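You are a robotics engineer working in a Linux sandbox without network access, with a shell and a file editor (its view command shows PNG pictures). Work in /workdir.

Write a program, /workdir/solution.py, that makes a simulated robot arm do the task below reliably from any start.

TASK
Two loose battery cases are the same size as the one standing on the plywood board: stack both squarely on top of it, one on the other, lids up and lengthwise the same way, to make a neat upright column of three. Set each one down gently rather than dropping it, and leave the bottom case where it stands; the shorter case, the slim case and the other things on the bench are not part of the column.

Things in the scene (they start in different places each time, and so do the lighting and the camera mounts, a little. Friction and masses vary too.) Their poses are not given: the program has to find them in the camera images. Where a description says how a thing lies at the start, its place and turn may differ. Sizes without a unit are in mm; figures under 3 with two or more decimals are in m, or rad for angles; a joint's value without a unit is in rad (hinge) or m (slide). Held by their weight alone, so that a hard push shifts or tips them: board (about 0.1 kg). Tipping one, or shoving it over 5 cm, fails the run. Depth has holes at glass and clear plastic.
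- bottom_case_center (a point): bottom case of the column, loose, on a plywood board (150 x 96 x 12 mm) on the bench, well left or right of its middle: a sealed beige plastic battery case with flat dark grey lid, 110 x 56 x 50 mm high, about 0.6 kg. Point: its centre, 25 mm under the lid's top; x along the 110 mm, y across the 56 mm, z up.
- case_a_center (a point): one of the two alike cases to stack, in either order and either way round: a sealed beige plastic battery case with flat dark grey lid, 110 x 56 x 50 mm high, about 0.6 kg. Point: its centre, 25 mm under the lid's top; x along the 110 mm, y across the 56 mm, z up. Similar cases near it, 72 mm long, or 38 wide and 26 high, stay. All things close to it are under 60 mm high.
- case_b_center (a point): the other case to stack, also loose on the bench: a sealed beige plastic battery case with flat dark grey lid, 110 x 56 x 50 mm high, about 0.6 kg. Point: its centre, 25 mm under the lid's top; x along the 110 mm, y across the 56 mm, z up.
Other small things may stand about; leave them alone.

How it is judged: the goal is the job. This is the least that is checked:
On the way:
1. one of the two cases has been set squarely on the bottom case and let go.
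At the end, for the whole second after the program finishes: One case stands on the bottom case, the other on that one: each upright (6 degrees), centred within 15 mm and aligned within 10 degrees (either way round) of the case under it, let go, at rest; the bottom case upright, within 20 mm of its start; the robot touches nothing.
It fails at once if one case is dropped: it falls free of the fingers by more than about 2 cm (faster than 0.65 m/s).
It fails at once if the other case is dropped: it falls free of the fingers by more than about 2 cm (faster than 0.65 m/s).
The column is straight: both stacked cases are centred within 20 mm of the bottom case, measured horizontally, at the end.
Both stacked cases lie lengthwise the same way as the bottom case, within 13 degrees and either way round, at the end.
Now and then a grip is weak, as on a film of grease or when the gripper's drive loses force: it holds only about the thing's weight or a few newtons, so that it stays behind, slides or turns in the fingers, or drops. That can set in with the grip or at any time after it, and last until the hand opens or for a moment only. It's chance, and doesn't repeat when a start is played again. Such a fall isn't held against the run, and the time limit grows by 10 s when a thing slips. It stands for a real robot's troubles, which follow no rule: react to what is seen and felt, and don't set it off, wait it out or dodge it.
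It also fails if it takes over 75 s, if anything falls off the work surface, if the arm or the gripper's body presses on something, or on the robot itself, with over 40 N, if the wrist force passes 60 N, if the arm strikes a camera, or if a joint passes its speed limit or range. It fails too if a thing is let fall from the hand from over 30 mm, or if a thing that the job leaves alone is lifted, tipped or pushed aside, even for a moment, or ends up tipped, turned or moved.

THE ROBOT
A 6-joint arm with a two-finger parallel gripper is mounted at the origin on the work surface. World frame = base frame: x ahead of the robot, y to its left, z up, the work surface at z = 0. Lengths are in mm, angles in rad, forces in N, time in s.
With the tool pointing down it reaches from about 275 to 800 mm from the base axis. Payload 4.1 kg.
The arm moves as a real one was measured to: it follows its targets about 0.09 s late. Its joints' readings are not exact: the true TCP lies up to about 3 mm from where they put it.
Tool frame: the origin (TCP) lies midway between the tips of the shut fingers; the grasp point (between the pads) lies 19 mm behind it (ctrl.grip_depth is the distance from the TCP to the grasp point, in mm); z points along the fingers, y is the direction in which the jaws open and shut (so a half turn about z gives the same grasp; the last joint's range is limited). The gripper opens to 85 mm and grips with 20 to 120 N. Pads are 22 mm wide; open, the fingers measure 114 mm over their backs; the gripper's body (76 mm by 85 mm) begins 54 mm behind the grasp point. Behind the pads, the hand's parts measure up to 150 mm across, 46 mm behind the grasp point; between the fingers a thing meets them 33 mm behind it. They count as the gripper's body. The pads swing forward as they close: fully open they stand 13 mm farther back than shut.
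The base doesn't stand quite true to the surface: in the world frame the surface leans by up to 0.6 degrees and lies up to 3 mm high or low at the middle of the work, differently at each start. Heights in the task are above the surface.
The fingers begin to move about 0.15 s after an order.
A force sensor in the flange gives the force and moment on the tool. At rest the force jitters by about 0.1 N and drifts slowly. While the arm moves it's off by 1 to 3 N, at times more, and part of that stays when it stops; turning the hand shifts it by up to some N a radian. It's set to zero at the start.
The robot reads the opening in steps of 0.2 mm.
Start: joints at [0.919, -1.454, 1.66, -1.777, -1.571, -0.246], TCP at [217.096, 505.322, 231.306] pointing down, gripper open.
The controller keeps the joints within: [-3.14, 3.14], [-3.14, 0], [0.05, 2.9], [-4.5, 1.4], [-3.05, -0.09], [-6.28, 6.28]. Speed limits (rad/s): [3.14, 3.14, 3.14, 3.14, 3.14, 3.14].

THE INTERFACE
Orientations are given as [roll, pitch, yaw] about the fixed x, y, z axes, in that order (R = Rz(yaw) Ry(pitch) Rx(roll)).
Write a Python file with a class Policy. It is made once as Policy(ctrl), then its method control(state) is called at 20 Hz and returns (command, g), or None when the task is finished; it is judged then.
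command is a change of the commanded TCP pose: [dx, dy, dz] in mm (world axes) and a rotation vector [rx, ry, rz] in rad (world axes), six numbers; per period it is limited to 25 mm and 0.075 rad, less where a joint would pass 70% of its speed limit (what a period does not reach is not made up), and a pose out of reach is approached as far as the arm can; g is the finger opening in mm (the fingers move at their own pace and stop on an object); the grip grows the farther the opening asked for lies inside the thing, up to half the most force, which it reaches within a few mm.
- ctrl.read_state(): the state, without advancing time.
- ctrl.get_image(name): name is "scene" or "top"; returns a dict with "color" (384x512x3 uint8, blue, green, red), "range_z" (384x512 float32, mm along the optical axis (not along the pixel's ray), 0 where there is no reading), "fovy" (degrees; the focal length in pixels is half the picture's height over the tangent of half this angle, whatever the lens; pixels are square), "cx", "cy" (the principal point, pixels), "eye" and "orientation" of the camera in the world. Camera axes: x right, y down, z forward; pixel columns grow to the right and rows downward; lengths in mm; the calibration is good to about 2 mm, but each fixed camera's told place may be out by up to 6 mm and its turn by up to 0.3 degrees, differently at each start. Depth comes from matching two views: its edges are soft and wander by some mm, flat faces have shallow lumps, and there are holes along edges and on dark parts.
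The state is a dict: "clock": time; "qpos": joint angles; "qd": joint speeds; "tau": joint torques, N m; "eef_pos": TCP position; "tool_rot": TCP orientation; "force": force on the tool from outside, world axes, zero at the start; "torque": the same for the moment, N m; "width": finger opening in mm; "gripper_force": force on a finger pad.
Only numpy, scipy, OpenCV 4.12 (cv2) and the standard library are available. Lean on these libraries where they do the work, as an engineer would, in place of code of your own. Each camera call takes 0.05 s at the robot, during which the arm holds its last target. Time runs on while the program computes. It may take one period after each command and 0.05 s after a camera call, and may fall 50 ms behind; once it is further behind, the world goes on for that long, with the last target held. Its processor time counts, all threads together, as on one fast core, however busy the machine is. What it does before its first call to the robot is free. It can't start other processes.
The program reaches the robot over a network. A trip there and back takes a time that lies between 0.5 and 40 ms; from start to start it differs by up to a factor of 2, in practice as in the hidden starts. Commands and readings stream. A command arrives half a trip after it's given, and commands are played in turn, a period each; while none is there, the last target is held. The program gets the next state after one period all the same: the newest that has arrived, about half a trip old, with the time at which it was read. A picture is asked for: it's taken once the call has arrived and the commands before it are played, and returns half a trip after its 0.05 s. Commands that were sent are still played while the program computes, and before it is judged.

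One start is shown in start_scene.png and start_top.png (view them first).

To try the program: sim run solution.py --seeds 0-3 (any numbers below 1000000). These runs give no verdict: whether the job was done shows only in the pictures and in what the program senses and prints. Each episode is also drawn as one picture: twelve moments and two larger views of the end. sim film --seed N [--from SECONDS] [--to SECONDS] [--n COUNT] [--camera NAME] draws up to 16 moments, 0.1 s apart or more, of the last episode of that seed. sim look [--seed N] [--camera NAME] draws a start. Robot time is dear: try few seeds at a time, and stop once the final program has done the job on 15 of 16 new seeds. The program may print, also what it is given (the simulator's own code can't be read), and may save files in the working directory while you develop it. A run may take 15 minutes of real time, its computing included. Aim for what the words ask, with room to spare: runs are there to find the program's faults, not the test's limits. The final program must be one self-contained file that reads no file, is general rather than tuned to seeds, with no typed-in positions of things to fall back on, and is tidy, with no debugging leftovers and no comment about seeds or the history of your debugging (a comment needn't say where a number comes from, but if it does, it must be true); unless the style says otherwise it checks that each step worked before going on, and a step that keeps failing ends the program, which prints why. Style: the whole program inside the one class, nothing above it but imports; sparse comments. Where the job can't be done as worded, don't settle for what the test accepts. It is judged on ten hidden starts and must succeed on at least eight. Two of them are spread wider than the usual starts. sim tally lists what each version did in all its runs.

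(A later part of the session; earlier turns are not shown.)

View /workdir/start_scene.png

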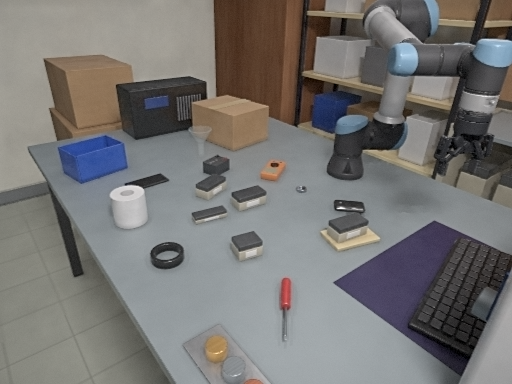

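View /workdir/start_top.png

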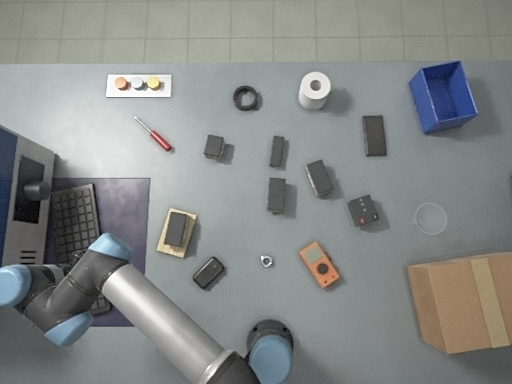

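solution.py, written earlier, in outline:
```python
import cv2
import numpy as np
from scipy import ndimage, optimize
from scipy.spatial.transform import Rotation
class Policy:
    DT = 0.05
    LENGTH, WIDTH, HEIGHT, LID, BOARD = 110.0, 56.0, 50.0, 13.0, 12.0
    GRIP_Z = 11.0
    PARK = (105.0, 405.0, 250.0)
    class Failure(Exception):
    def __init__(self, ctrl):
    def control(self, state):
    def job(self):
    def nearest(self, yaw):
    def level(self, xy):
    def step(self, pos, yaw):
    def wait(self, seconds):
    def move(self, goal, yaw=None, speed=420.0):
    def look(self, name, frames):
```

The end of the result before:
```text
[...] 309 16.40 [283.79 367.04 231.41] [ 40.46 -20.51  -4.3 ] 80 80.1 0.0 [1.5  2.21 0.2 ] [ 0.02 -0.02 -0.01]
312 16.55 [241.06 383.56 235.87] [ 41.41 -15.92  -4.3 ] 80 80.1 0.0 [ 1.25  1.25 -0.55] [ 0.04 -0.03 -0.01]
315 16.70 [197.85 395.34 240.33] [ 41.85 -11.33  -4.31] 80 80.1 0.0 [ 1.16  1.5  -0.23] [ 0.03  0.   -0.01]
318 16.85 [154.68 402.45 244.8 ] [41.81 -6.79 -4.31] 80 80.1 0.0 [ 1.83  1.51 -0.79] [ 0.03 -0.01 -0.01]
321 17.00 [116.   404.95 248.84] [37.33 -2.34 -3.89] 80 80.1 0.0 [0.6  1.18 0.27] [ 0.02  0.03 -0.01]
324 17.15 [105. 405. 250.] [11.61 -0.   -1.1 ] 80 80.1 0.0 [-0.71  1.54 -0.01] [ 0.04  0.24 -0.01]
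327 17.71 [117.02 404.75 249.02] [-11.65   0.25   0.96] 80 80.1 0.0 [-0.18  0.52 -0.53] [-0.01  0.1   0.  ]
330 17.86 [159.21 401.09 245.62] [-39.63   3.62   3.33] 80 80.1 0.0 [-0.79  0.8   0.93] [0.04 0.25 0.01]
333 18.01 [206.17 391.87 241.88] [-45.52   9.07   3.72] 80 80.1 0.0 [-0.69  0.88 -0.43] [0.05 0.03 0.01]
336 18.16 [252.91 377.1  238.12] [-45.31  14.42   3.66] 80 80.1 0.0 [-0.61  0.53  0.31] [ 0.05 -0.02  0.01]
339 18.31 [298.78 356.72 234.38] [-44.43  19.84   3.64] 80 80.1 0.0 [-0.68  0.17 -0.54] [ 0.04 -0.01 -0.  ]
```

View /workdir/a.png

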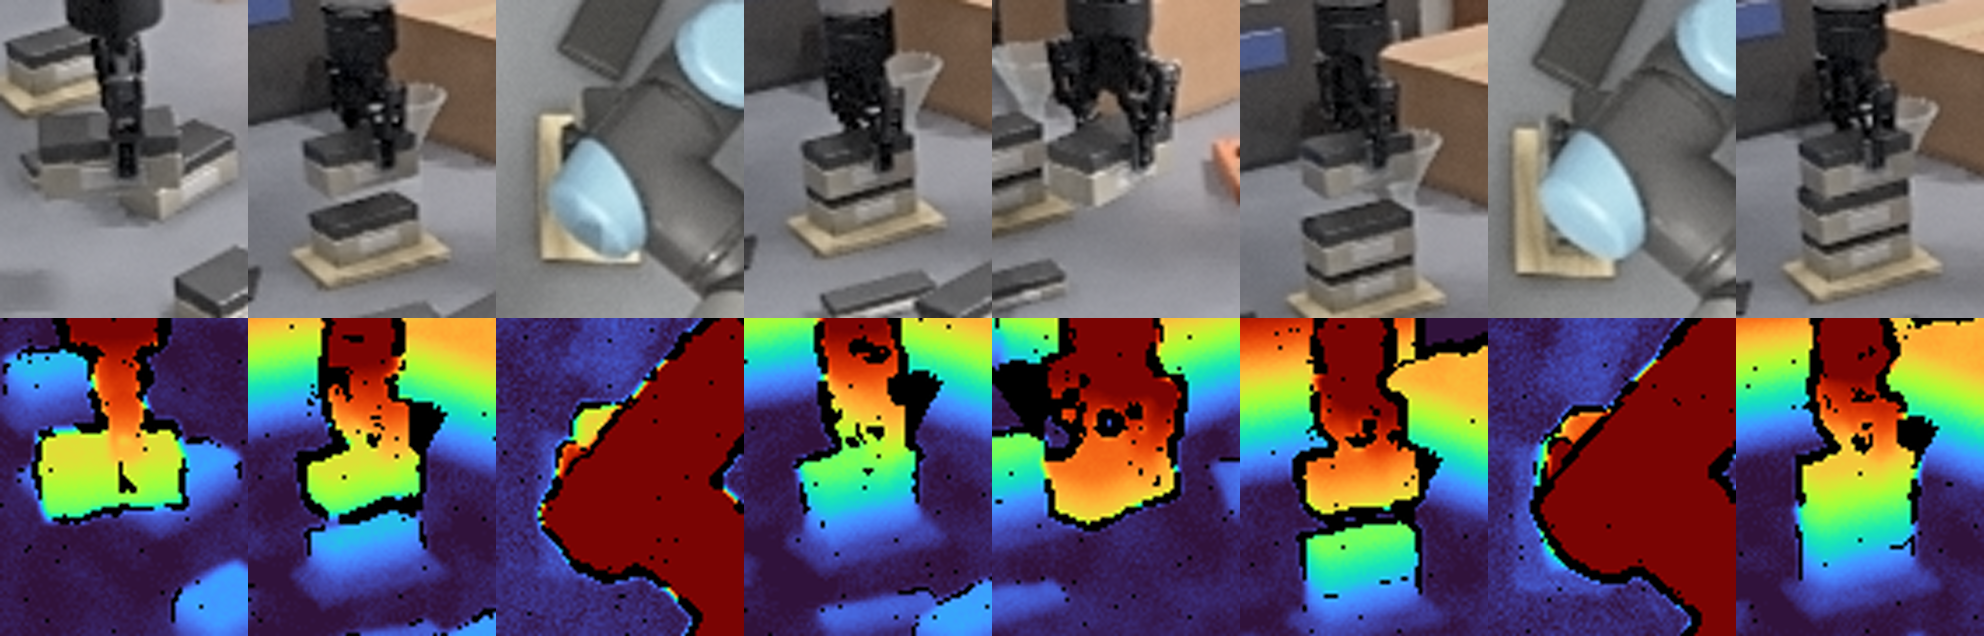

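```bash
cd /workdir; cp solution.py v1.py; cat > solution.py <<'E'
import cv2
import numpy as np
from scipy import ndimage, optimize
from scipy.spatial.transform import Rotation


class Policy:
    """Stacks two battery cases on the one that stands on the board.

    A case's pose is [x, y, height of its centre above the bench, yaw, pitch]. The cameras are each
    out by some mm, so a case is lined up with the column by seeing both in the scene camera.
    """

    DT = 0.05
    LENGTH, WIDTH, HEIGHT, LID, BOARD = 110.0, 56.0, 50.0, 13.0, 12.0
    FINGER = 14.5                   # thickness of a finger
    GRIP_BELOW = 14.0               # TCP below the centre of a held case
    CLEARANCE = 38.0                # room under a carried case, enough for one that has slid down the pads
    PARK = (105.0, 405.0, 250.0)    # TCP position that keeps the arm out of both cameras' way
    TRANSIT_Z = 215.0
    TRIES = 4

    class Failure(Exception):
        """The job cannot go on."""

    class Retry(Exception):
        """A step went wrong; let go, look again and start over."""

    def __init__(self, ctrl):
        cv2.setNumThreads(1)
        self.ctrl = ctrl
        self.state = ctrl.read_state()
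        self.pos = np.array(self.state["eef_pos"], float)
        self.yaw = self.park_yaw = float(self.state["tool_rot"][2])
        self.pitch = 0.0
        self.opening = 85.0
        self.planes = {}
        self.bottom = None
        self.camera_gap = None
        self.steps = self.job()

    def control(self, state):
        self.state = state
        try:
            return next(self.steps, None)
        except self.Failure as why:
            print("Stopped:", why)
            return None

    # The job

    def job(self):
        setbacks, trouble, straightened = 0, None, set()
        stacked_before = -1
        while True:
            yield from self.park()
            head, stacked, loose = self.survey()
            setbacks = setbacks + 1 if stacked <= stacked_before else 0
            stacked_before = max(stacked, stacked_before)
            if head is None:
                if setbacks >= 2:
                    raise self.Failure("cannot see the top of the column")
                continue
            off = np.linalg.norm(head["scene"][:2] - self.bottom["scene"][:2])
            turn = abs(np.degrees(self.wrap(head["pose"][3] - self.bottom["pose"][3])))
            print(f"{self.state['clock']:.1f} s: {stacked} stacked, {off:.1f} mm and {turn:.1f} degrees off")
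            crooked = off > 10 or turn > 7
            untidy = (off > 5 or turn > 4) and stacked not in straightened and self.state["clock"] < 10 + 22 * stacked
            if stacked == 2 and not (crooked or untidy):
                print("Done: the column of three stands.")
                return
            if setbacks >= self.TRIES:
                raise self.Failure(trouble or "the case will not stay squarely on the column")
            try:
                if stacked and (crooked or untidy):
                    straightened.add(stacked)
                    yield from self.transfer(head, stacked - 1)
                elif loose:
                    yield from self.transfer(max(loose, key=lambda c: self.plan_grip(c)[0]), stacked)
                elif setbacks >= 2:
                    raise self.Failure("no loose case is to be seen standing lid up")
            except self.Retry as why:
                trouble = str(why)
                print(f"{self.state['clock']:.1f} s: {why}")
                yield from self.release()

    def transfer(self, case, stacked):
        """Put a case on the column, on top of the given number of stacked ones."""
        shift = yield from self.grip(case)
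        centre = self.BOARD + self.HEIGHT * (stacked + 1.5)
        goal = np.r_[self.bottom["scene"][:2], centre, self.bottom["pose"][3], 0]
        yaw = self.nearest_yaw(goal[3])
        xy = self.bottom["pose"][:2] + shift * self.axis(yaw)
        if np.linalg.norm(case["pose"][:2] - self.bottom["pose"][:2]) < 45 and case["pose"][2] > centre - 10:
            underside = centre - self.HEIGHT / 2 + 15
        else:
            underside = max(self.tallest_on_way(xy, case), centre - self.HEIGHT / 2) + self.CLEARANCE
        z = underside + self.HEIGHT / 2 - self.GRIP_BELOW
        yield from self.holding(self.move([*self.pos[:2], self.level(self.pos) + z], speed=200))
        yield from self.holding(self.move([*xy, self.level(xy) + z], yaw, speed=320))
        gap = yield from self.line_up(goal, shift)
        yield from self.set_down(goal, gap)
        yield from self.release()

    def grip(self, case):
        room, shift = self.plan_grip(case)
        if room < self.FINGER + 4:
            raise self.Failure("no room for the fingers beside the case")
        x, y, height, yaw, _ = case["pose"]
        xy = np.array([x, y]) + shift * self.axis(yaw)
        if self.axis(yaw) @ self.axis(self.nearest_yaw(yaw)) < 0:
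            shift = -shift
        z = self.level(xy) + height - self.GRIP_BELOW
        self.opening = float(np.clip(self.WIDTH + room - self.FINGER, 66, 82))
        yield from self.move([*xy, self.TRANSIT_Z], self.nearest_yaw(yaw))
        yield from self.move([*xy, z + 55], speed=300)
        yield from self.wait(0.1)
        if (yield from self.descend(z, 60, 10)):
            raise self.Retry("the fingers met something on the way down")
        yield from self.wait(0.15)
        yield from self.close()
        if abs(self.state["width"] - self.WIDTH) > 4:
            raise self.Retry("the fingers did not close on the case")
        if self.state["gripper_force"] < 25:
            raise self.Retry("the grip is weak")
        return shift

    def close(self):
        """The pads swing forward as they shut, so shut them slowly and give way upward."""
        rest = self.state["force"][2]
        for _ in range(28):
            self.opening = max(self.opening - (2.0 if self.opening > 68 else 1.0), 40.0)
            rise = np.clip(0.02 * (self.state["force"][2] - rest - 5), 0, 0.5)
            yield self.step(self.pos + [0, 0, rise])
            if self.state["gripper_force"] > 55:
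                break
        self.opening = 40.0
        yield from self.wait(0.1)

    def line_up(self, goal, shift):
        """Level the held case and centre it over the goal; returns how far it has to go down."""
        guess = np.r_[self.pos[:2] - shift * self.axis(self.yaw) + self.camera_gap / 2,
                      self.pos[2] - self.level(self.pos) + self.GRIP_BELOW, self.yaw, 0]
        for _ in range(3):
            yield from self.holding(self.wait(0.25))
            seen, match = self.find_held(guess)
            self.debug("hover", seen - guess, match)
            if match < 0.3:
                raise self.Retry("cannot make out the case in the hand")
            tilt = seen[4] if abs(seen[4]) > np.radians(4) else 0.0
            arm = self.pos - np.r_[seen[:2] - self.camera_gap / 2, seen[2] + self.level(self.pos)]
            swing = self.rotation(self.yaw, -tilt) @ self.rotation(self.yaw, 0).T @ arm - arm
            move = np.r_[goal[:2] - seen[:2], 0] + swing
            yield from self.holding(self.move(self.pos + move, pitch=self.pitch - tilt, speed=60))
            guess = np.r_[goal[:2], seen[2], self.yaw, 0]
            if not tilt:
                break
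        return seen[2] - goal[2]

    def set_down(self, goal, gap):
        for attempt in range(3):
            z = self.pos[2] - gap
            touched = gap > 10 and (yield from self.holding(self.descend(z + 8, 45, 6)))
            if not touched:
                yield from self.holding(self.wait(0.2))
                touched = yield from self.holding(self.descend(z - 8, 8, 3.5))
            yield from self.wait(0.1)
            guess = np.r_[goal[:3], self.yaw, 0]
            seen, match = self.fit(self.look("scene", 3), guess, [0, 1], held=True)
            self.debug("touch", touched, self.pos[2] - z, seen - guess, match)
            miss = goal[:2] - seen[:2]
            if not touched or match < 0.3 or np.linalg.norm(miss) < 2.5 or attempt == 2:
                return
            gap = 4.0
            yield from self.holding(self.move(self.pos + [0, 0, gap], speed=40))
            yield from self.holding(self.move(self.pos + [*miss, 0], speed=40))

    def release(self):
        wide = max(self.opening, 76.0)
        while self.opening < wide:
            self.opening = min(max(self.opening, self.state["width"] - 4) + 3, wide)
            yield self.step(self.pos)
        for _ in range(20):
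            yield self.step(self.pos)
            if self.state["width"] > wide - 3:
                break
        else:
            raise self.Failure("the fingers do not open")
        back = self.rotation(self.yaw, self.pitch)[:, 2]
        yield from self.move(self.pos + 55 * back, speed=200)

    def park(self):
        if self.pos[2] < self.TRANSIT_Z:
            yield from self.move([*self.pos[:2], self.TRANSIT_Z], pitch=0.0)
        yield from self.move(self.PARK, self.park_yaw, 0.0, speed=470)

    def debug(self, *a):
        with np.printoptions(precision=2, suppress=True):
            print("   %.1f" % self.state["clock"], *a)

    # Motion

    @staticmethod
    def wrap(angle):
        return (angle + np.pi / 2) % np.pi - np.pi / 2

    @staticmethod
    def axis(yaw):
        return np.array([np.cos(yaw), np.sin(yaw)])

    @staticmethod
    def rotation(yaw, pitch):
        return Rotation.from_euler("ZY", [yaw, pitch]).as_matrix()

    def nearest_yaw(self, yaw):
        return self.yaw + self.wrap(yaw - self.yaw)

    def step(self, pos, yaw=None, pitch=None):
        yaw = self.yaw if yaw is None else yaw
        pitch = self.pitch if pitch is None else pitch
        turn = Rotation.from_matrix(self.rotation(yaw, pitch) @ self.rotation(self.yaw, self.pitch).T)
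        command = np.r_[pos - self.pos, turn.as_rotvec()]
        self.pos, self.yaw, self.pitch = np.array(pos, float), yaw, pitch
        return command, self.opening

    def wait(self, seconds):
        for _ in range(round(seconds / self.DT)):
            yield self.step(self.pos)

    def route(self, goal, shares):
        """Points on the way to the goal, in an arc about the base."""
        a, b = (np.array([np.hypot(p[0], p[1]), np.arctan2(p[1], p[0]), p[2]]) for p in (self.pos, goal))
        radius, bearing, z = (a + np.outer(shares, b - a)).T
        return np.c_[radius * np.cos(bearing), radius * np.sin(bearing), z]

    def move(self, goal, yaw=None, pitch=None, speed=430.0):
        start = np.array([self.yaw, self.pitch])
        turn = np.array([self.yaw if yaw is None else yaw, self.pitch if pitch is None else pitch]) - start
        swing = np.arctan2(goal[1], goal[0]) - np.arctan2(self.pos[1], self.pos[0])
        length = 10 * np.linalg.norm(np.diff(self.route(goal, np.linspace(0, 1, 11)), axis=0), axis=1).max()
        seconds = max(length / speed, np.linalg.norm(turn) / 1.2, abs(turn[0] - swing) / 1.8, abs(turn[1]) / 0.5)
        rate = np.convolve(np.ones(int(seconds / self.DT) + 1), np.hanning(8 if length > 15 else 5)[1:-1])
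        shares = np.cumsum(rate) / rate.sum()
        for share, pos in zip(shares, self.route(goal, shares)):
            yield self.step(pos, *(start + share * turn))

    def descend(self, z, speed, force):
        """Go down to z; stops and returns True if the upward force grows by more than the given one."""
        rest = self.state["force"][2]
        for command in self.move([*self.pos[:2], z], speed=speed):
            yield command
            if self.state["force"][2] - rest > force:
                yield self.step(np.r_[self.pos[:2], self.state["eef_pos"][2] + (0.3 if speed < 20 else 2.0)])
                return True
        return False

    def holding(self, motion):
        """Carry out a motion while watching that the case stays between the fingers."""
        while True:
            if self.state["width"] < self.WIDTH - 8:
                raise self.Retry("the case slipped out of the fingers")
            try:
                command = next(motion)
            except StopIteration as end:
                return end.value
            yield command

    # Planning

    def level(self, xy):
        """Bench height for the arm. The cameras give its lean, but their heights are too far out to use."""
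        lean = np.mean([plane[:2] for plane in self.planes.values()], axis=0)
        return 0.75 * lean @ (xy[:2] - np.array([550.0, 0.0]))

    def around(self, case):
        """The things' points about a case, in its axes, the case itself left out."""
        x, y, _, yaw, _ = case["top"]
        p = (self.things - [x, y, 0]) @ self.rotation(yaw, 0)
        other = (abs(p[:, 0]) > self.LENGTH / 2 + 9) | (abs(p[:, 1]) > self.WIDTH / 2 + 9)
        return p, other

    def plan_grip(self, case):
        """The room beside the case for a finger, and the shift along the case at which to grip it."""
        p, other = self.around(case)
        p = p[other & (p[:, 2] > case["pose"][2] - self.GRIP_BELOW + 3)]
        options = []
        for shift in (0, -8, 8, -16, 16, -24, 24, -32, 32):
            gaps = np.sort(abs(p[abs(p[:, 0] - shift) < 20, 1])) - self.WIDTH / 2
            options.append((min(gaps[3], 60.0) if len(gaps) > 3 else 60.0, shift))
        return max(options, key=lambda o: min(o[0], 34) - 0.25 * abs(o[1]))

    def tallest_on_way(self, xy, case):
        p = self.things[self.around(case)[1]]
        way = self.route([*xy, 0], np.linspace(0, 1, 25))
        near = (np.linalg.norm(p[:, None, :2] - way[:, :2], axis=2) < 75).any(1)
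        return np.sort(p[near, 2])[-10] if near.sum() >= 10 else 0.0

    # Vision

    def look(self, name, frames):
        shots = [self.ctrl.get_image(name) for _ in range(frames)]
        shot = shots[0]
        ranges = np.array([s["range_z"] for s in shots])
        depth = ranges.sum(0) / np.maximum((ranges > 0).sum(0), 1)
        grey = np.mean([cv2.cvtColor(s["color"], cv2.COLOR_BGR2GRAY) for s in shots], axis=0)
        view = {"eye": np.array(shot["eye"]), "rot": Rotation.from_euler("xyz", shot["orientation"]).as_matrix(),
                "focal": len(depth) / 2 / np.tan(np.radians(shot["fovy"]) / 2),
                "centre": np.array([shot["cx"], shot["cy"]]), "depth": depth, "shade": np.log(grey + 10)}
        if name not in self.planes:
            self.planes[name] = self.bench_plane(self.cloud(view)[depth > 0])
        view["plane"] = self.planes[name]
        return view

    @staticmethod
    def cloud(view):
        depth = view["depth"]
        rays = (np.dstack(np.indices(depth.shape)[::-1]) - view["centre"]) / view["focal"]
        return np.dstack([rays * depth[..., None], depth]) @ view["rot"].T + view["eye"]

    @staticmethod
    def bench_plane(points):
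        p = points[(points[:, 0] > 250) & (points[:, 0] < 850) & (abs(points[:, 1]) < 500)]
        plane = np.array([0, 0, np.median(p[:, 2])])
        for band in (12, 7, 4):
            q = p[abs(p[:, 2] - p[:, :2] @ plane[:2] - plane[2]) < band]
            plane = np.linalg.lstsq(np.c_[q[:, :2], np.ones(len(q))], q[:, 2], rcond=None)[0]
        return plane

    def survey(self):
        """Returns the column's top case, how many are stacked, and the loose cases."""
        top, scene = self.look("top", 3), self.look("scene", 3)
        points = self.cloud(top)
        points[..., 2] -= points[..., :2] @ top["plane"][:2] + top["plane"][2]
        reach = np.hypot(points[..., 0], points[..., 1])
        work = (top["depth"] > 0) & (points[..., 0] > 150) & (reach > 250) & (reach < 900) & (points[..., 2] < 200)
        self.things = points[work & (points[..., 2] > 8)]
        cases = []
        for pose in self.find_lids(points, work):
            tiers = round((pose[2] - self.BOARD - self.HEIGHT / 2) / self.HEIGHT)
            for height in (self.HEIGHT / 2, self.BOARD + self.HEIGHT * (tiers + 0.5)):
                if abs(pose[2] - height) < 4:
                    pose[2] = height
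            in_top, top_match = self.fit(top, pose, [0, 1, 3])
            guess = in_top + np.r_[np.zeros(2) if self.camera_gap is None else self.camera_gap, 0, 0, 0]
            in_scene, match = self.fit(scene, guess, [0, 1, 3])
            self.debug("lid", pose, in_top - pose, in_scene - in_top, "%.2f %.2f" % (top_match, match))
            cases.append({"top": in_top, "scene": in_scene, "match": match})
        if not cases:
            return None, 0, []
        if self.camera_gap is None:
            self.camera_gap = np.median([c["scene"][:2] - c["top"][:2] for c in cases], axis=0)
        for c in cases:
            expected = c["top"] + np.r_[self.camera_gap, 0, 0, 0]
            if c["match"] < 0.35 or np.linalg.norm(c["scene"][:2] - expected[:2]) > 7:
                c["scene"] = expected
            c["pose"] = (c["top"] + c["scene"]) / 2
        if self.bottom is None:
            on_board = [c for c in cases if abs(c["pose"][2] - self.BOARD - self.HEIGHT / 2) < 6]
            if len(on_board) != 1:
                return None, 0, []
            self.bottom = on_board[0]
        head = min(cases, key=lambda c: np.linalg.norm(c["pose"][:2] - self.bottom["pose"][:2]))
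        if np.linalg.norm(head["pose"][:2] - self.bottom["pose"][:2]) > 55:
            return None, 0, []
        stacked = round((head["pose"][2] - self.bottom["pose"][2]) / self.HEIGHT)
        if stacked == 0:
            self.bottom = head
        return head, stacked, [c for c in cases if c is not head]

    def find_lids(self, points, work):
        """Rough poses of the flat raised faces that are the size of a full case's lid."""
        height = points[..., 2]
        smooth = cv2.medianBlur(np.where(work, height, 0).astype(np.float32), 3)
        flat = cv2.morphologyEx(smooth, cv2.MORPH_GRADIENT, np.ones((3, 3), np.uint8)) < 10
        labels, _ = ndimage.label(flat & (smooth > 38))
        for label in np.flatnonzero(np.bincount(labels.ravel())[1:] > 150) + 1:
            core = labels == label
            p = points[core & work]
            plane = np.linalg.lstsq(np.c_[p[:, :2], np.ones(len(p))], p[:, 2], rcond=None)[0]
            near = cv2.dilate(core.astype(np.uint8), np.ones((7, 7), np.uint8)) > 0
            p = points[near & work]
            p = p[abs(p[:, 2] - p[:, :2] @ plane[:2] - plane[2]) < 10]
            xy, (length, width), angle = cv2.minAreaRect(p[:, :2].astype(np.float32))
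            if length < width:
                length, width, angle = width, length, angle + 90
            if abs(length - self.LENGTH) < 13 and abs(width - self.WIDTH) < 10:
                yield np.array([*xy, plane @ [*xy, 1] - self.HEIGHT / 2, np.radians(angle), 0])

    def find_held(self, guess):
        """Pose of the case in the hand, where it may have slid down or turned between the pads."""
        view = self.look("scene", 3)
        fits = [self.fit(view, guess - [0, 0, slid, 0, 0], [0, 1, 2, 4], held=True) for slid in (0, 14, 28)]
        return max(fits, key=lambda f: f[1])

    def project(self, view, pose, body):
        origin = np.r_[pose[:2], pose[2] + view["plane"] @ np.r_[pose[:2], 1]]
        p = (body @ self.rotation(pose[3], pose[4]).T + origin - view["eye"]) @ view["rot"]
        return p[:, :2] / p[:, 2:] * view["focal"] + view["centre"], p[:, 2]

    def model(self, view, pose, held):
        """Samples of what the camera sees of a case: outline points with outward normals, and face points."""
        half = np.array([self.LENGTH, self.WIDTH, self.HEIGHT]) / 2
        sight = (view["eye"] - pose[:3]) @ self.rotation(pose[3], pose[4])
        sight /= np.linalg.norm(sight)
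        seam = half[2] - self.LID
        edges = []
        for is_lid, levels in ((True, (seam, half[2])), (False, (-half[2], seam))):
            corners = np.array([[i * half[0], j * half[1], z] for i in (-1, 1) for j in (-1, 1) for z in levels])
            pixels = self.project(view, pose, corners)[0]
            hull = cv2.convexHull(pixels.astype(np.float32), returnPoints=False)[:, 0]
            for a, b in zip(hull, np.roll(hull, -1)):
                if is_lid or min(corners[a, 2], corners[b, 2]) < 0:
                    du, dv = pixels[b] - pixels[a]
                    size = np.hypot(du, dv)
                    edges += [[*corners[a] + t * (corners[b] - corners[a]), dv / size, -du / size, is_lid]
                              for t in np.arange(1, size - 0.5) / size]
        edges = np.array(edges)
        grid = np.stack(np.meshgrid(*[np.linspace(-0.8, 0.8, n) for n in (12, 6, 5)]), -1).reshape(-1, 3)
        faces = []
        for k in np.flatnonzero(abs(sight) > 0.35):
            face = grid[grid[:, k] == grid[0, k]]
            face[:, k] = np.sign(sight[k])
            faces.append(face * half)
        faces = np.vstack(faces)
        if held:
            edges, faces = (p[~self.behind_hand(p[:, :3], sight)] for p in (edges, faces))
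        return edges, faces

    def behind_hand(self, body, sight):
        x, y, z = abs(body[:, None] + np.arange(2, 150, 6)[:, None] * sight + [0, 0, self.GRIP_BELOW]).T
        fingers = (x < 17) & (y < np.where(z < 45, 46, 70)) & ((y > self.WIDTH / 2 + 0.1) | (z > 50))
        return (fingers | (x < 40) & (y < 45) & (z > 70)).any(0)

    def fit(self, view, pose, free, held=False):
        """Adjusts the free entries of a case's pose to the picture; returns it and a match from 0 to 1."""
        pose = np.array(pose, float)
        unit = np.array([1, 1, 1, 0.02, 0.02])[free]

        def posed(values):
            trial = pose.copy()
            trial[free] = values * unit
            return trial

        def mismatch(values, edges, faces, blur):
            pixels, depth = self.project(view, posed(values), np.vstack([edges[:, :3], faces]))
            n = len(edges)
            outer, inner = (ndimage.map_coordinates(view["shade"], (pixels[:n] + s * edges[:, 3:5]).T[::-1], order=1)
                            for s in (blur, -blur))
            contrast = np.tanh((outer - inner) / 0.5)
            outline = np.where(edges[:, 5] > 0, contrast, 0.5 * abs(contrast)).mean()
            measured = ndimage.map_coordinates(view["depth"], pixels[n:].T[::-1], order=0)
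            surface = (1 / (1 + ((measured - depth[n:]) / (10 * blur)) ** 2)).mean()
            return -(0.7 * outline + 0.3 * surface)

        for blur, stride in ((2.0, 5.0), (0.7, 1.5)):
            start = pose[free] / unit
            simplex = np.vstack([start, start + stride * np.eye(len(free))])
            result = optimize.minimize(mismatch, start, (*self.model(view, pose, held), blur), "Nelder-Mead",
                                       options={"initial_simplex": simplex, "xatol": 0.15, "fatol": 2e-3})
            pose = posed(result.x)
        return pose, -result.fun
E
cat > off.py <<'E'
import pickle,sys,time,numpy as np,glob
from solution import Policy
class C:
    def __init__(s,d): s.d=d;s.i=0
    def read_state(s): return s.d['state']
    def get_image(s,n): s.i+=1; return s.d[n][s.i%len(s.d[n])]
if __name__=='__main__':
  for k in range(6):
    p=Policy(C(pickle.load(open(f'data/c{k}.pkl','rb'))));t=time.time()
    h,n,l=p.survey();print(k,time.time()-t,[p.plan_grip(c) for c in l])
  log,shots=pickle.load(open('data/r000.pkl','rb'))
  G={}
  for n,i,im,s in shots: G.setdefault(i,dict(state=s)).setdefault(n,[]).append(im)
  p=None
  for i,d in G.items():
    if p is None: p=Policy(C(d))
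    p.ctrl=C(d);s=p.state=d['state']
    if s['width']>70: p.survey()
    else:
        pos=s['eef_pos'];g=np.r_[pos[:2]+p.camera_gap/2,pos[2]-p.level(pos)+14,s['tool_rot'][2],0]
        t=time.time();a,m=p.find_held(g);t=time.time()-t;p.debug('held',g,a-g,m,t)
        a,m=p.fit(p.look('scene',2),g,[0,1],True);p.debug('     xy',a,a-g,m)
E
python3 off.py
```

```text
   0.0 lid [707.7   85.55  25.     2.82   0.  ] [ 2.52 -0.92  0.    0.06  0.  ] [ 0.62  4.9   0.   -0.01  0.  ] 0.46 0.56
   0.0 lid [ 617.86 -113.34   25.      0.72    0.  ] [-0.21 -3.3   0.   -0.04  0.  ] [1.43 6.19 0.   0.02 0.  ] 0.52 0.52
   0.0 lid [ 513.51 -301.92   37.      0.86    0.  ] [-0.98  0.03  0.    0.03  0.  ] [1.91 4.09 0.   0.02 0.  ] 0.60 0.51
0 0.17650127410888672 [(60.0, 0), (np.float64(37.59718653867502), 0)]
   0.0 lid [689.85  34.25  25.     2.67   0.  ] [ 1.25 -2.46  0.    0.    0.  ] [ 8.57 -5.5   0.   -0.01  0.  ] 0.48 0.54
   0.0 lid [564.35 -57.88  25.     0.25   0.  ] [ 4.27 -2.92  0.   -0.    0.  ] [ 6.44 -3.83  0.    0.    0.  ] 0.45 0.50
   0.0 lid [ 533.3  -334.38   37.      0.02    0.  ] [-0.47 -1.36  0.    0.02  0.  ] [ 8.98 -5.85  0.   -0.01  0.  ] 0.49 0.55
1 0.15856623649597168 [(60.0, 0), (np.float64(44.980867919119916), 0)]
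   0.0 lid [663.27   8.52  25.     2.4    0.  ] [ 2.08 -1.66  0.    0.04  0.  ] [-5.81  5.36  0.   -0.    0.  ] 0.54 0.59
   0.0 lid [644.28 208.32  25.     2.74   0.  ] [ 0.94 -1.96  0.    0.03  0.  ] [-5.63  5.32  0.   -0.    0.  ] 0.54 0.58
   0.0 lid [420.51 374.91  37.     0.1    0.  ] [ 0.99 -1.34  0.    0.    0.  ] [-5.26  7.18  0.    0.02  0.  ] 0.47 0.56
2 0.17167329788208008 [(60.0, 24), (np.float64(9.938896259991388), 0)]
   0.0 lid [582.28 289.52  25.     1.96   0.  ] [-0.52 -1.58  0.   -0.01  0.  ] [-4.94  1.79  0.   -0.01  0.  ] 0.51 0.53
   0.0 lid [454.19 102.32  25.     0.5    0.  ] [ 0.85 -0.97  0.   -0.    0.  ] [-7.9   2.06  0.    0.01  0.  ] 0.46 0.50
   0.0 lid [ 442.26 -271.31   37.      0.08    0.  ] [ 1.41 -1.66  0.   -0.02  0.  ] [-8.19  0.36  0.    0.02  0.  ] 0.52 0.54
3 0.1672816276550293 [(np.float64(13.11642681805371), 0), (60.0, 0)]
   0.0 lid [ 682.44 -122.69   25.      2.19    0.  ] [ 1.13 -1.31  0.    0.01  0.  ] [ 5.59  2.93  0.   -0.    0.  ] 0.50 0.54
   0.0 lid [695.6  138.15  25.     0.73   0.  ] [ 0.75 -1.96  0.    0.04  0.  ] [4.03 1.47 0.   0.   0.  ] 0.48 0.52
   0.0 lid [ 546.28 -411.87   37.      2.84    0.  ] [ 1.1  -2.87  0.   -0.01  0.  ] [7.95 3.62 0.   0.05 0.  ] 0.50 0.54
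4 0.16782712936401367 [(60.0, 0), (60.0, 0)]
   0.0 lid [656.17  50.46  25.     0.3    0.  ] [ 1.69 -0.93  0.   -0.03  0.  ] [2.6  4.59 0.   0.01 0.  ] 0.54 0.44
   0.0 lid [533.78 326.61  37.     0.16   0.  ] [ 0.93 -0.41  0.   -0.01  0.  ] [4.07 2.53 0.   0.03 0.  ] 0.52 0.50
   0.0 lid [570.7  -64.54  25.     3.06   0.  ] [2.49 1.14 0.   0.   0.  ] [3.59 3.93 0.   0.01 0.  ] 0.52 0.50
5 0.1804211139678955 [(60.0, 0), (60.0, 0)]
   0.6 lid [691.9   35.88  25.     2.69   0.  ] [-0.12 -5.51  0.   -0.03  0.  ] [ 8.31 -4.91  0.    0.02  0.  ] 0.48 0.52
   0.6 lid [566.25 -57.88  25.     0.25   0.  ] [ 1.46 -2.26  0.   -0.02  0.  ] [ 7.68 -3.64  0.    0.02  0.  ] 0.46 0.49
   0.6 lid [ 534.02 -335.86   37.      0.03    0.  ] [-0.85 -0.98  0.    0.01  0.  ] [ 8.96 -5.03  0.   -0.02  0.  ] 0.48 0.54
   7.3 held [695.77  33.48 126.36   2.69   0.  ] [ 7.56 -0.57 -2.52  0.    0.03] 0.4437879679511813 0.05296134948730469
   7.3      xy [703.55  33.82 126.36   2.69   0.  ] [7.78 0.34 0.   0.   0.  ] 0.3827974444469634
   9.6 held [ 537.6  -336.7   126.49   -3.13    0.  ] [ 7.89  4.95 -4.82  0.   -0.  ] 0.4852528884910673 0.07456731796264648
   9.6      xy [ 546.98 -329.    126.49   -3.13    0.  ] [9.39 7.69 0.   0.   0.  ] 0.3823879026568198
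   12.3 held [ 537.86 -336.91   89.01   -3.13    0.  ] [ 7.59  4.38 -3.72  0.   -0.  ] 0.6059928713514852 0.05900144577026367
   12.3      xy [ 546.6  -327.74   89.01   -3.13    0.  ] [8.74 9.17 0.   0.   0.  ] 0.4992663656145232
   17.2 lid [ 540.35 -321.51   87.      3.14    0.  ] [-1.02 -2.78  0.   -0.02  0.  ] [ 6.05 -5.91  0.    0.03  0.  ] 0.49 0.53
   17.2 lid [566.17 -58.15  25.     0.23   0.  ] [ 1.21 -2.26  0.    0.02  0.  ] [ 8.57 -3.68  0.    0.    0.  ] 0.45 0.52
   23.9 held [569.48 -60.39 175.88   0.25   0.  ] [-0.89  5.38 -2.55  0.    0.09] 0.4504105540028508 0.0576932430267334
   23.9      xy [578.36 -45.9  175.88   0.25   0.  ] [ 8.88 14.49  0.    0.    0.  ] 0.2852375356866703
   25.7 held [ 537.62 -336.71  176.44    0.01    0.  ] [ -2.09   6.94 -10.73   0.     0.  ] 0.3539155367348349 0.07059049606323242
   25.7      xy [ 550.52 -329.3   176.44    0.01    0.  ] [12.89  7.41  0.    0.    0.  ] 0.1670070208605994
   27.9 held [ 537.81 -336.9   142.01    0.01    0.  ] [ 1.49  6.05 -6.01  0.    0.02] 0.5199416533049082 0.05399680137634277
   27.9      xy [ 544.96 -317.77  142.01    0.01    0.  ] [ 7.15 19.13  0.    0.    0.  ] 0.30094785437879545
   32.8 lid [ 531.66 -321.9   137.      0.      0.  ] [ 1.26 -3.12  0.   -0.01  0.  ] [ 6.74 -4.72  0.   -0.01  0.  ] 0.51 0.50
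```

```bash
cd /workdir; sed -i 's|other = (abs(p\[:, 0\]) > self.LENGTH / 2 + 9) . (abs(p\[:, 1\]) > self.WIDTH / 2 + 9)|other = (abs(p[:, 0]) > self.LENGTH / 2 + 15) \| (abs(p[:, 1]) > self.WIDTH / 2 + 15)|; s/self.descend(z - 8, 8, 3.5)/self.descend(z - 12, 8, 3.5)/' solution.py; python3 off.py | grep -v '^ '; rm data/r000.pkl; cat solution.py wrap.txt > dev.py; time sim run dev.py --seeds 1-4 | grep -v ' lid '
```

```text
0 0.16690707206726074 [(60.0, 0), (np.float64(38.66045528904313), 0)]
1 0.15681219100952148 [(60.0, 0), (np.float64(44.980867919119916), 0)]
2 0.1583104133605957 [(60.0, 0), (60.0, 0)]
3 0.17187047004699707 [(60.0, 0), (60.0, 0)]
4 0.1445000171661377 [(60.0, 0), (60.0, 0)]
5 0.15529322624206543 [(60.0, 0), (60.0, 0)]
seed 1: ran (35.57 s, 0.16 s of it while the program computed)
  peaks (forces smoothed over 0.04 s; joint_speed as a share of its limit): {'wrist_N': 7.79, 'joint_speed': 0.46}
  printed:
    /workdir/data/r13387_27457.pkl
    0.6 s: 0 stacked, 0.0 mm and 0.0 degrees off
       9.6 hover [ 0.95  5.04 -3.97  0.   -0.02] 0.5075937143266154
       12.8 touch True -1.6443981688649103 [0.83 1.96 0.   0.   0.  ] 0.5744410152010304
    17.4 s: 1 stacked, 2.2 mm and 0.6 degrees off
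       26.0 hover [-4.2   7.1  -5.14  0.    0.02] 0.3557286546139705
       29.3 touch True -2.805284036511253 [1.28 0.47 0.   0.   0.  ] 0.5142753739959202
    33.8 s: 2 stacked, 2.3 mm and 1.3 degrees off
    Done: the column of three stands.
seed 2: stopped at 73.73 s: the program stopped with an error, or used up its computing time (73.73 s, 0.11 s of it while the program computed)
  peaks (forces smoothed over 0.04 s; joint_speed as a share of its limit): {'wrist_N': 9.29, 'joint_speed': 0.47}
  printed:
    Traceback (most recent call last):
      File "/workdir/dev.py", line 483, in control
        pickle.dump((self.log,self.shots),open(self.fn,'wb'))
        ~~~~~~~~~~~^^^^^^^^^^^^^^^^^^^^^^^^^^^^^^^^^^^^^^^^^^
    OSError: [Errno 27] File too large
    /workdir/data/r13387_54547.pkl
    0.6 s: 0 stacked, 0.0 mm and 0.0 degrees off
       9.9 hover [-0.5  -0.43 -2.87  0.   -0.12] 0.5019169780003792
       10.8 hover [-0.58 -0.39 -1.58  0.    0.02] 0.49920675840385265
       12.7 touch True 7.271653309519337 [-10.75  -7.29   0.     0.     0.  ] 0.36786635092658215
       14.7 touch True 0.12103677441545813 [ 0.14 -0.24  0.    0.    0.  ] 0.4053924401882268
    18.6 s: 1 stacked, 22.6 mm and 0.5 degrees off
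       24.3 hover [-4.11 -0.2   2.8   0.    0.12] 0.5529917017259938
       25.2 hover [-0.23 -0.27 -2.55  0.   -0.04] 0.5184337984476599
       26.6 touch True 6.9940639501718636 [-11.27  -7.62   0.     0.     0.  ] 0.3779575544600686
       28.6 touch True -0.34586651727030926 [ 1.45 -0.12  0.    0.    0.  ] 0.41997678907348607
    31.7 s: 1 stacked, 20.9 mm and 0.8 degrees off
       37.4 hover [-3.96  0.01  3.17  0.    0.13] 0.5504567726147657
       38.3 hover [-1.02 -0.17 -2.89  0.   -0.05] 0.5300262816712236
       39.7 touch True 7.4915003561050355 [-0.81  6.54  0.    0.    0.  ] 0.22494203360061815
    42.7 s: 1 stacked, 7.0 mm and 0.3 degrees off
       51.2 hover [-1.79 -1.06  0.92  0.    0.1 ] 0.5520935611891038
       52.0 hover [0.18 0.44 0.96 0.   0.02] 0.534501903631816
       54.1 touch True 7.079023579157791 [-8.92 -3.4   0.    0.    0.  ] 0.3535742665045943
       56.1 touch True 0.17879911597515274 [-0.43  5.6   0.    0.    0.  ] 0.33558191427058354
       57.9 touch True -0.09968807096231558 [ 0.31 -8.45  0.    0.    0.  ] 0.3662276614401247
    60.9 s: 2 stacked, 14.0 mm and 0.1 degrees off
       66.3 hover [-1.94 -2.61 -0.21  0.    0.06] 0.5456524849067204
       68.5 touch True 0.6412024923335053 [3.12 1.7  0.   0.   0.  ] 0.45308881071919066
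       70.3 touch True -0.06461253289737101 [0.5  0.15 0.   0.   0.  ] 0.43996947437333567
    73.2 s: 2 stacked, 2.1 mm and 0.6 degrees off
    Done: the column of three stands.
seed 3: stopped at 75.00 s: out of time (75.0 s, 0.11 s of it while the program computed)
  peaks (forces smoothed over 0.04 s; joint_speed as a share of its limit): {'wrist_N': 8.03, 'joint_speed': 0.39}
  printed:
    /workdir/data/r13387_52836.pkl
    0.6 s: 0 stacked, 0.0 mm and 0.0 degrees off
       9.8 hover [-1.33 -5.33 -1.3   0.   -0.  ] 0.4738597802054104
       13.1 touch True -1.557639604576039 [3.51 1.13 0.   0.   0.  ] 0.4681348421672886
       14.9 touch True -0.03371503958621247 [-0.31 -1.18  0.    0.    0.  ] 0.49123129932174814
    19.3 s: 1 stacked, 2.5 mm and 0.1 degrees off
       28.0 hover [-0.49 -5.21  1.97  0.    0.1 ] 0.4914806713482809
       28.8 hover [ 1.67 -1.09  0.9   0.   -0.01] 0.49336047636686214
       30.9 touch True 7.571648527226699 [ -5.33 -21.64   0.     0.     0.  ] 0.3113059709953831
       33.3 touch True 0.25852914747397904 [-2.17  2.3   0.    0.    0.  ] 0.38689541233747154
       35.1 touch True -0.05943625117518536 [ 1.77 -1.03  0.    0.    0.  ] 0.3529453494565137
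    39.4 s: 2 stacked, 25.8 mm and 0.2 degrees off
       46.6 hover [-2.6  -6.65  0.54  0.    0.09] 0.4835558843009531
       47.4 hover [ 3.3   2.11 -1.66  0.   -0.07] 0.526222254851455
       49.3 touch True 3.531898667937881 [ -5.75 -16.96   0.     0.     0.  ] 0.3538371374436972
       51.5 touch True 0.18960916695451147 [-1.68 -4.91  0.    0.    0.  ] 0.37307945490576455
       53.4 touch True -0.05638603383412999 [ 1.53 11.93  0.    0.    0.  ] 0.2811076695224751
    57.7 s: 2 stacked, 27.5 mm and 0.1 degrees off
       64.9 hover [-2.53 -7.05 -0.87  0.    0.05] 0.5143167180374886
       67.2 touch True -0.11799385546591168 [4.45 4.54 0.   0.   0.  ] 0.4854318609554724
       69.1 touch True -0.08412686937367653 [ 1.13 -2.3   0.    0.    0.  ] 0.469063576263572
       70.9 touch True 0.07837603885754163 [-0.97 -0.72  0.    0.    0.  ] 0.5372030416662649
seed 4: stopped at 89.63 s: the program stopped with an error, or used up its computing time (89.63 s, 0.09 s of it while the program computed)
  peaks (forces smoothed over 0.04 s; joint_speed as a share of its limit): {'wrist_N': 19.2, 'joint_speed': 0.42}
  printed:
    Traceback (most recent call last):
      File "/workdir/dev.py", line 483, in control
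        pickle.dump((self.log,self.shots),open(self.fn,'wb'))
        ~~~~~~~~~~~^^^^^^^^^^^^^^^^^^^^^^^^^^^^^^^^^^^^^^^^^^
    OSError: [Errno 27] File too large
    /workdir/data/r13387_48237.pkl
    0.6 s: 0 stacked, 0.0 mm and 0.0 degrees off
       9.2 hover [-3.67 -3.    1.4   0.    0.11] 0.5684185312719612
       10.1 hover [-0.45  0.09  1.32  0.    0.01] 0.539244954400036
       12.2 touch True 7.843860893094558 [-7.59 -7.13  0.    0.    0.  ] 0.41349147847062284
       14.1 touch True 0.24654406450699184 [-0.54  0.12  0.    0.    0.  ] 0.41699206079537754
    17.4 s: 1 stacked, 15.9 mm and 1.1 degrees off
       23.5 hover [-3.42 -2.74  1.62  0.    0.12] 0.6104391617772637
       24.3 hover [-0.4  -0.09  1.58  0.    0.02] 0.5731383183227012
       25.8 touch True 8.257139898048223 [-6.53 -7.37  0.    0.    0.  ] 0.41810628389904797
       27.7 touch True 0.1643700165696771 [-1.21  0.55  0.    0.    0.  ] 0.4214683521127435
    30.9 s: 1 stacked, 15.4 mm and 0.6 degrees off
       37.0 hover [-4.05 -3.06  1.93  0.    0.12] 0.6039102192451158
       37.9 hover [-0.58  0.05  0.41  0.    0.  ] 0.5666134189234069
       39.2 touch True 8.120341860866631 [-9.07 -7.92  0.    0.    0.  ] 0.412886866717779
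       41.2 touch True 0.19182070243624594 [ 1.03 -0.24  0.    0.    0.  ] 0.40718993053182406
    44.5 s: 1 stacked, 18.1 mm and 0.9 degrees off
       50.6 hover [ -3.35  -2.91 -13.91   0.     0.07] 0.5883400507785729
       51.4 hover [-3.07 -0.62  1.12  0.    0.11] 0.5649535577753204
       52.2 hover [-2.27 -0.23  0.63  0.    0.11] 0.5808932290955078
       53.5 touch True 2.7590608751396104 [-0.8   1.14  0.    0.    0.  ] 0.48750027642283345
    57.0 s: 1 stacked, 0.7 mm and 0.6 degrees off
       66.0 hover [-2.61 -2.18  0.95  0.    0.13] 0.5310300499089837
       67.0 hover [-1.27  0.01  3.85  0.    0.06] 0.5039195275906354
       68.5 touch True 12.230762241684005 [ -9.42 -10.35   0.     0.     0.  ] 0.39335798033856056
       70.8 touch True -1.909106578242728 [2.07 2.11 0.   0.   0.  ] 0.3818337642453124
       72.6 touch True 0.03797513755154114 [-0.81 -0.68  0.    0.    0.  ] 0.38871565004496395
    75.9 s: 2 stacked, 16.4 mm and 1.5 degrees off
       81.9 hover [-0.67 -0.43 -8.47  0.    0.17] 0.5753234012684803
       82.9 hover [-2.54 -1.31 -2.82  0.    0.13] 0.5847169622245081
       83.8 hover [-2.89 -1.21  1.03  0.    0.16] 0.5909457273311685
       85.2 touch True 5.10413624169604 [-1.88  0.33  0.    0.    0.  ] 0.4984132885953987
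    89.1 s: 2 stacked, 1.0 mm and 0.8 degrees off
    Done: the column of three stands.
seed 1 drawn, picture: /workdir/pics/film_12_1.png
seed 2 drawn, picture: /workdir/pics/film_12_2.png
seed 3 drawn, picture: /workdir/pics/film_12_3.png
seed 4 drawn, picture: /workdir/pics/film_12_4.png
4 run

real	2m39.458s
user	0m0.031s
sys	0m0.012s
```

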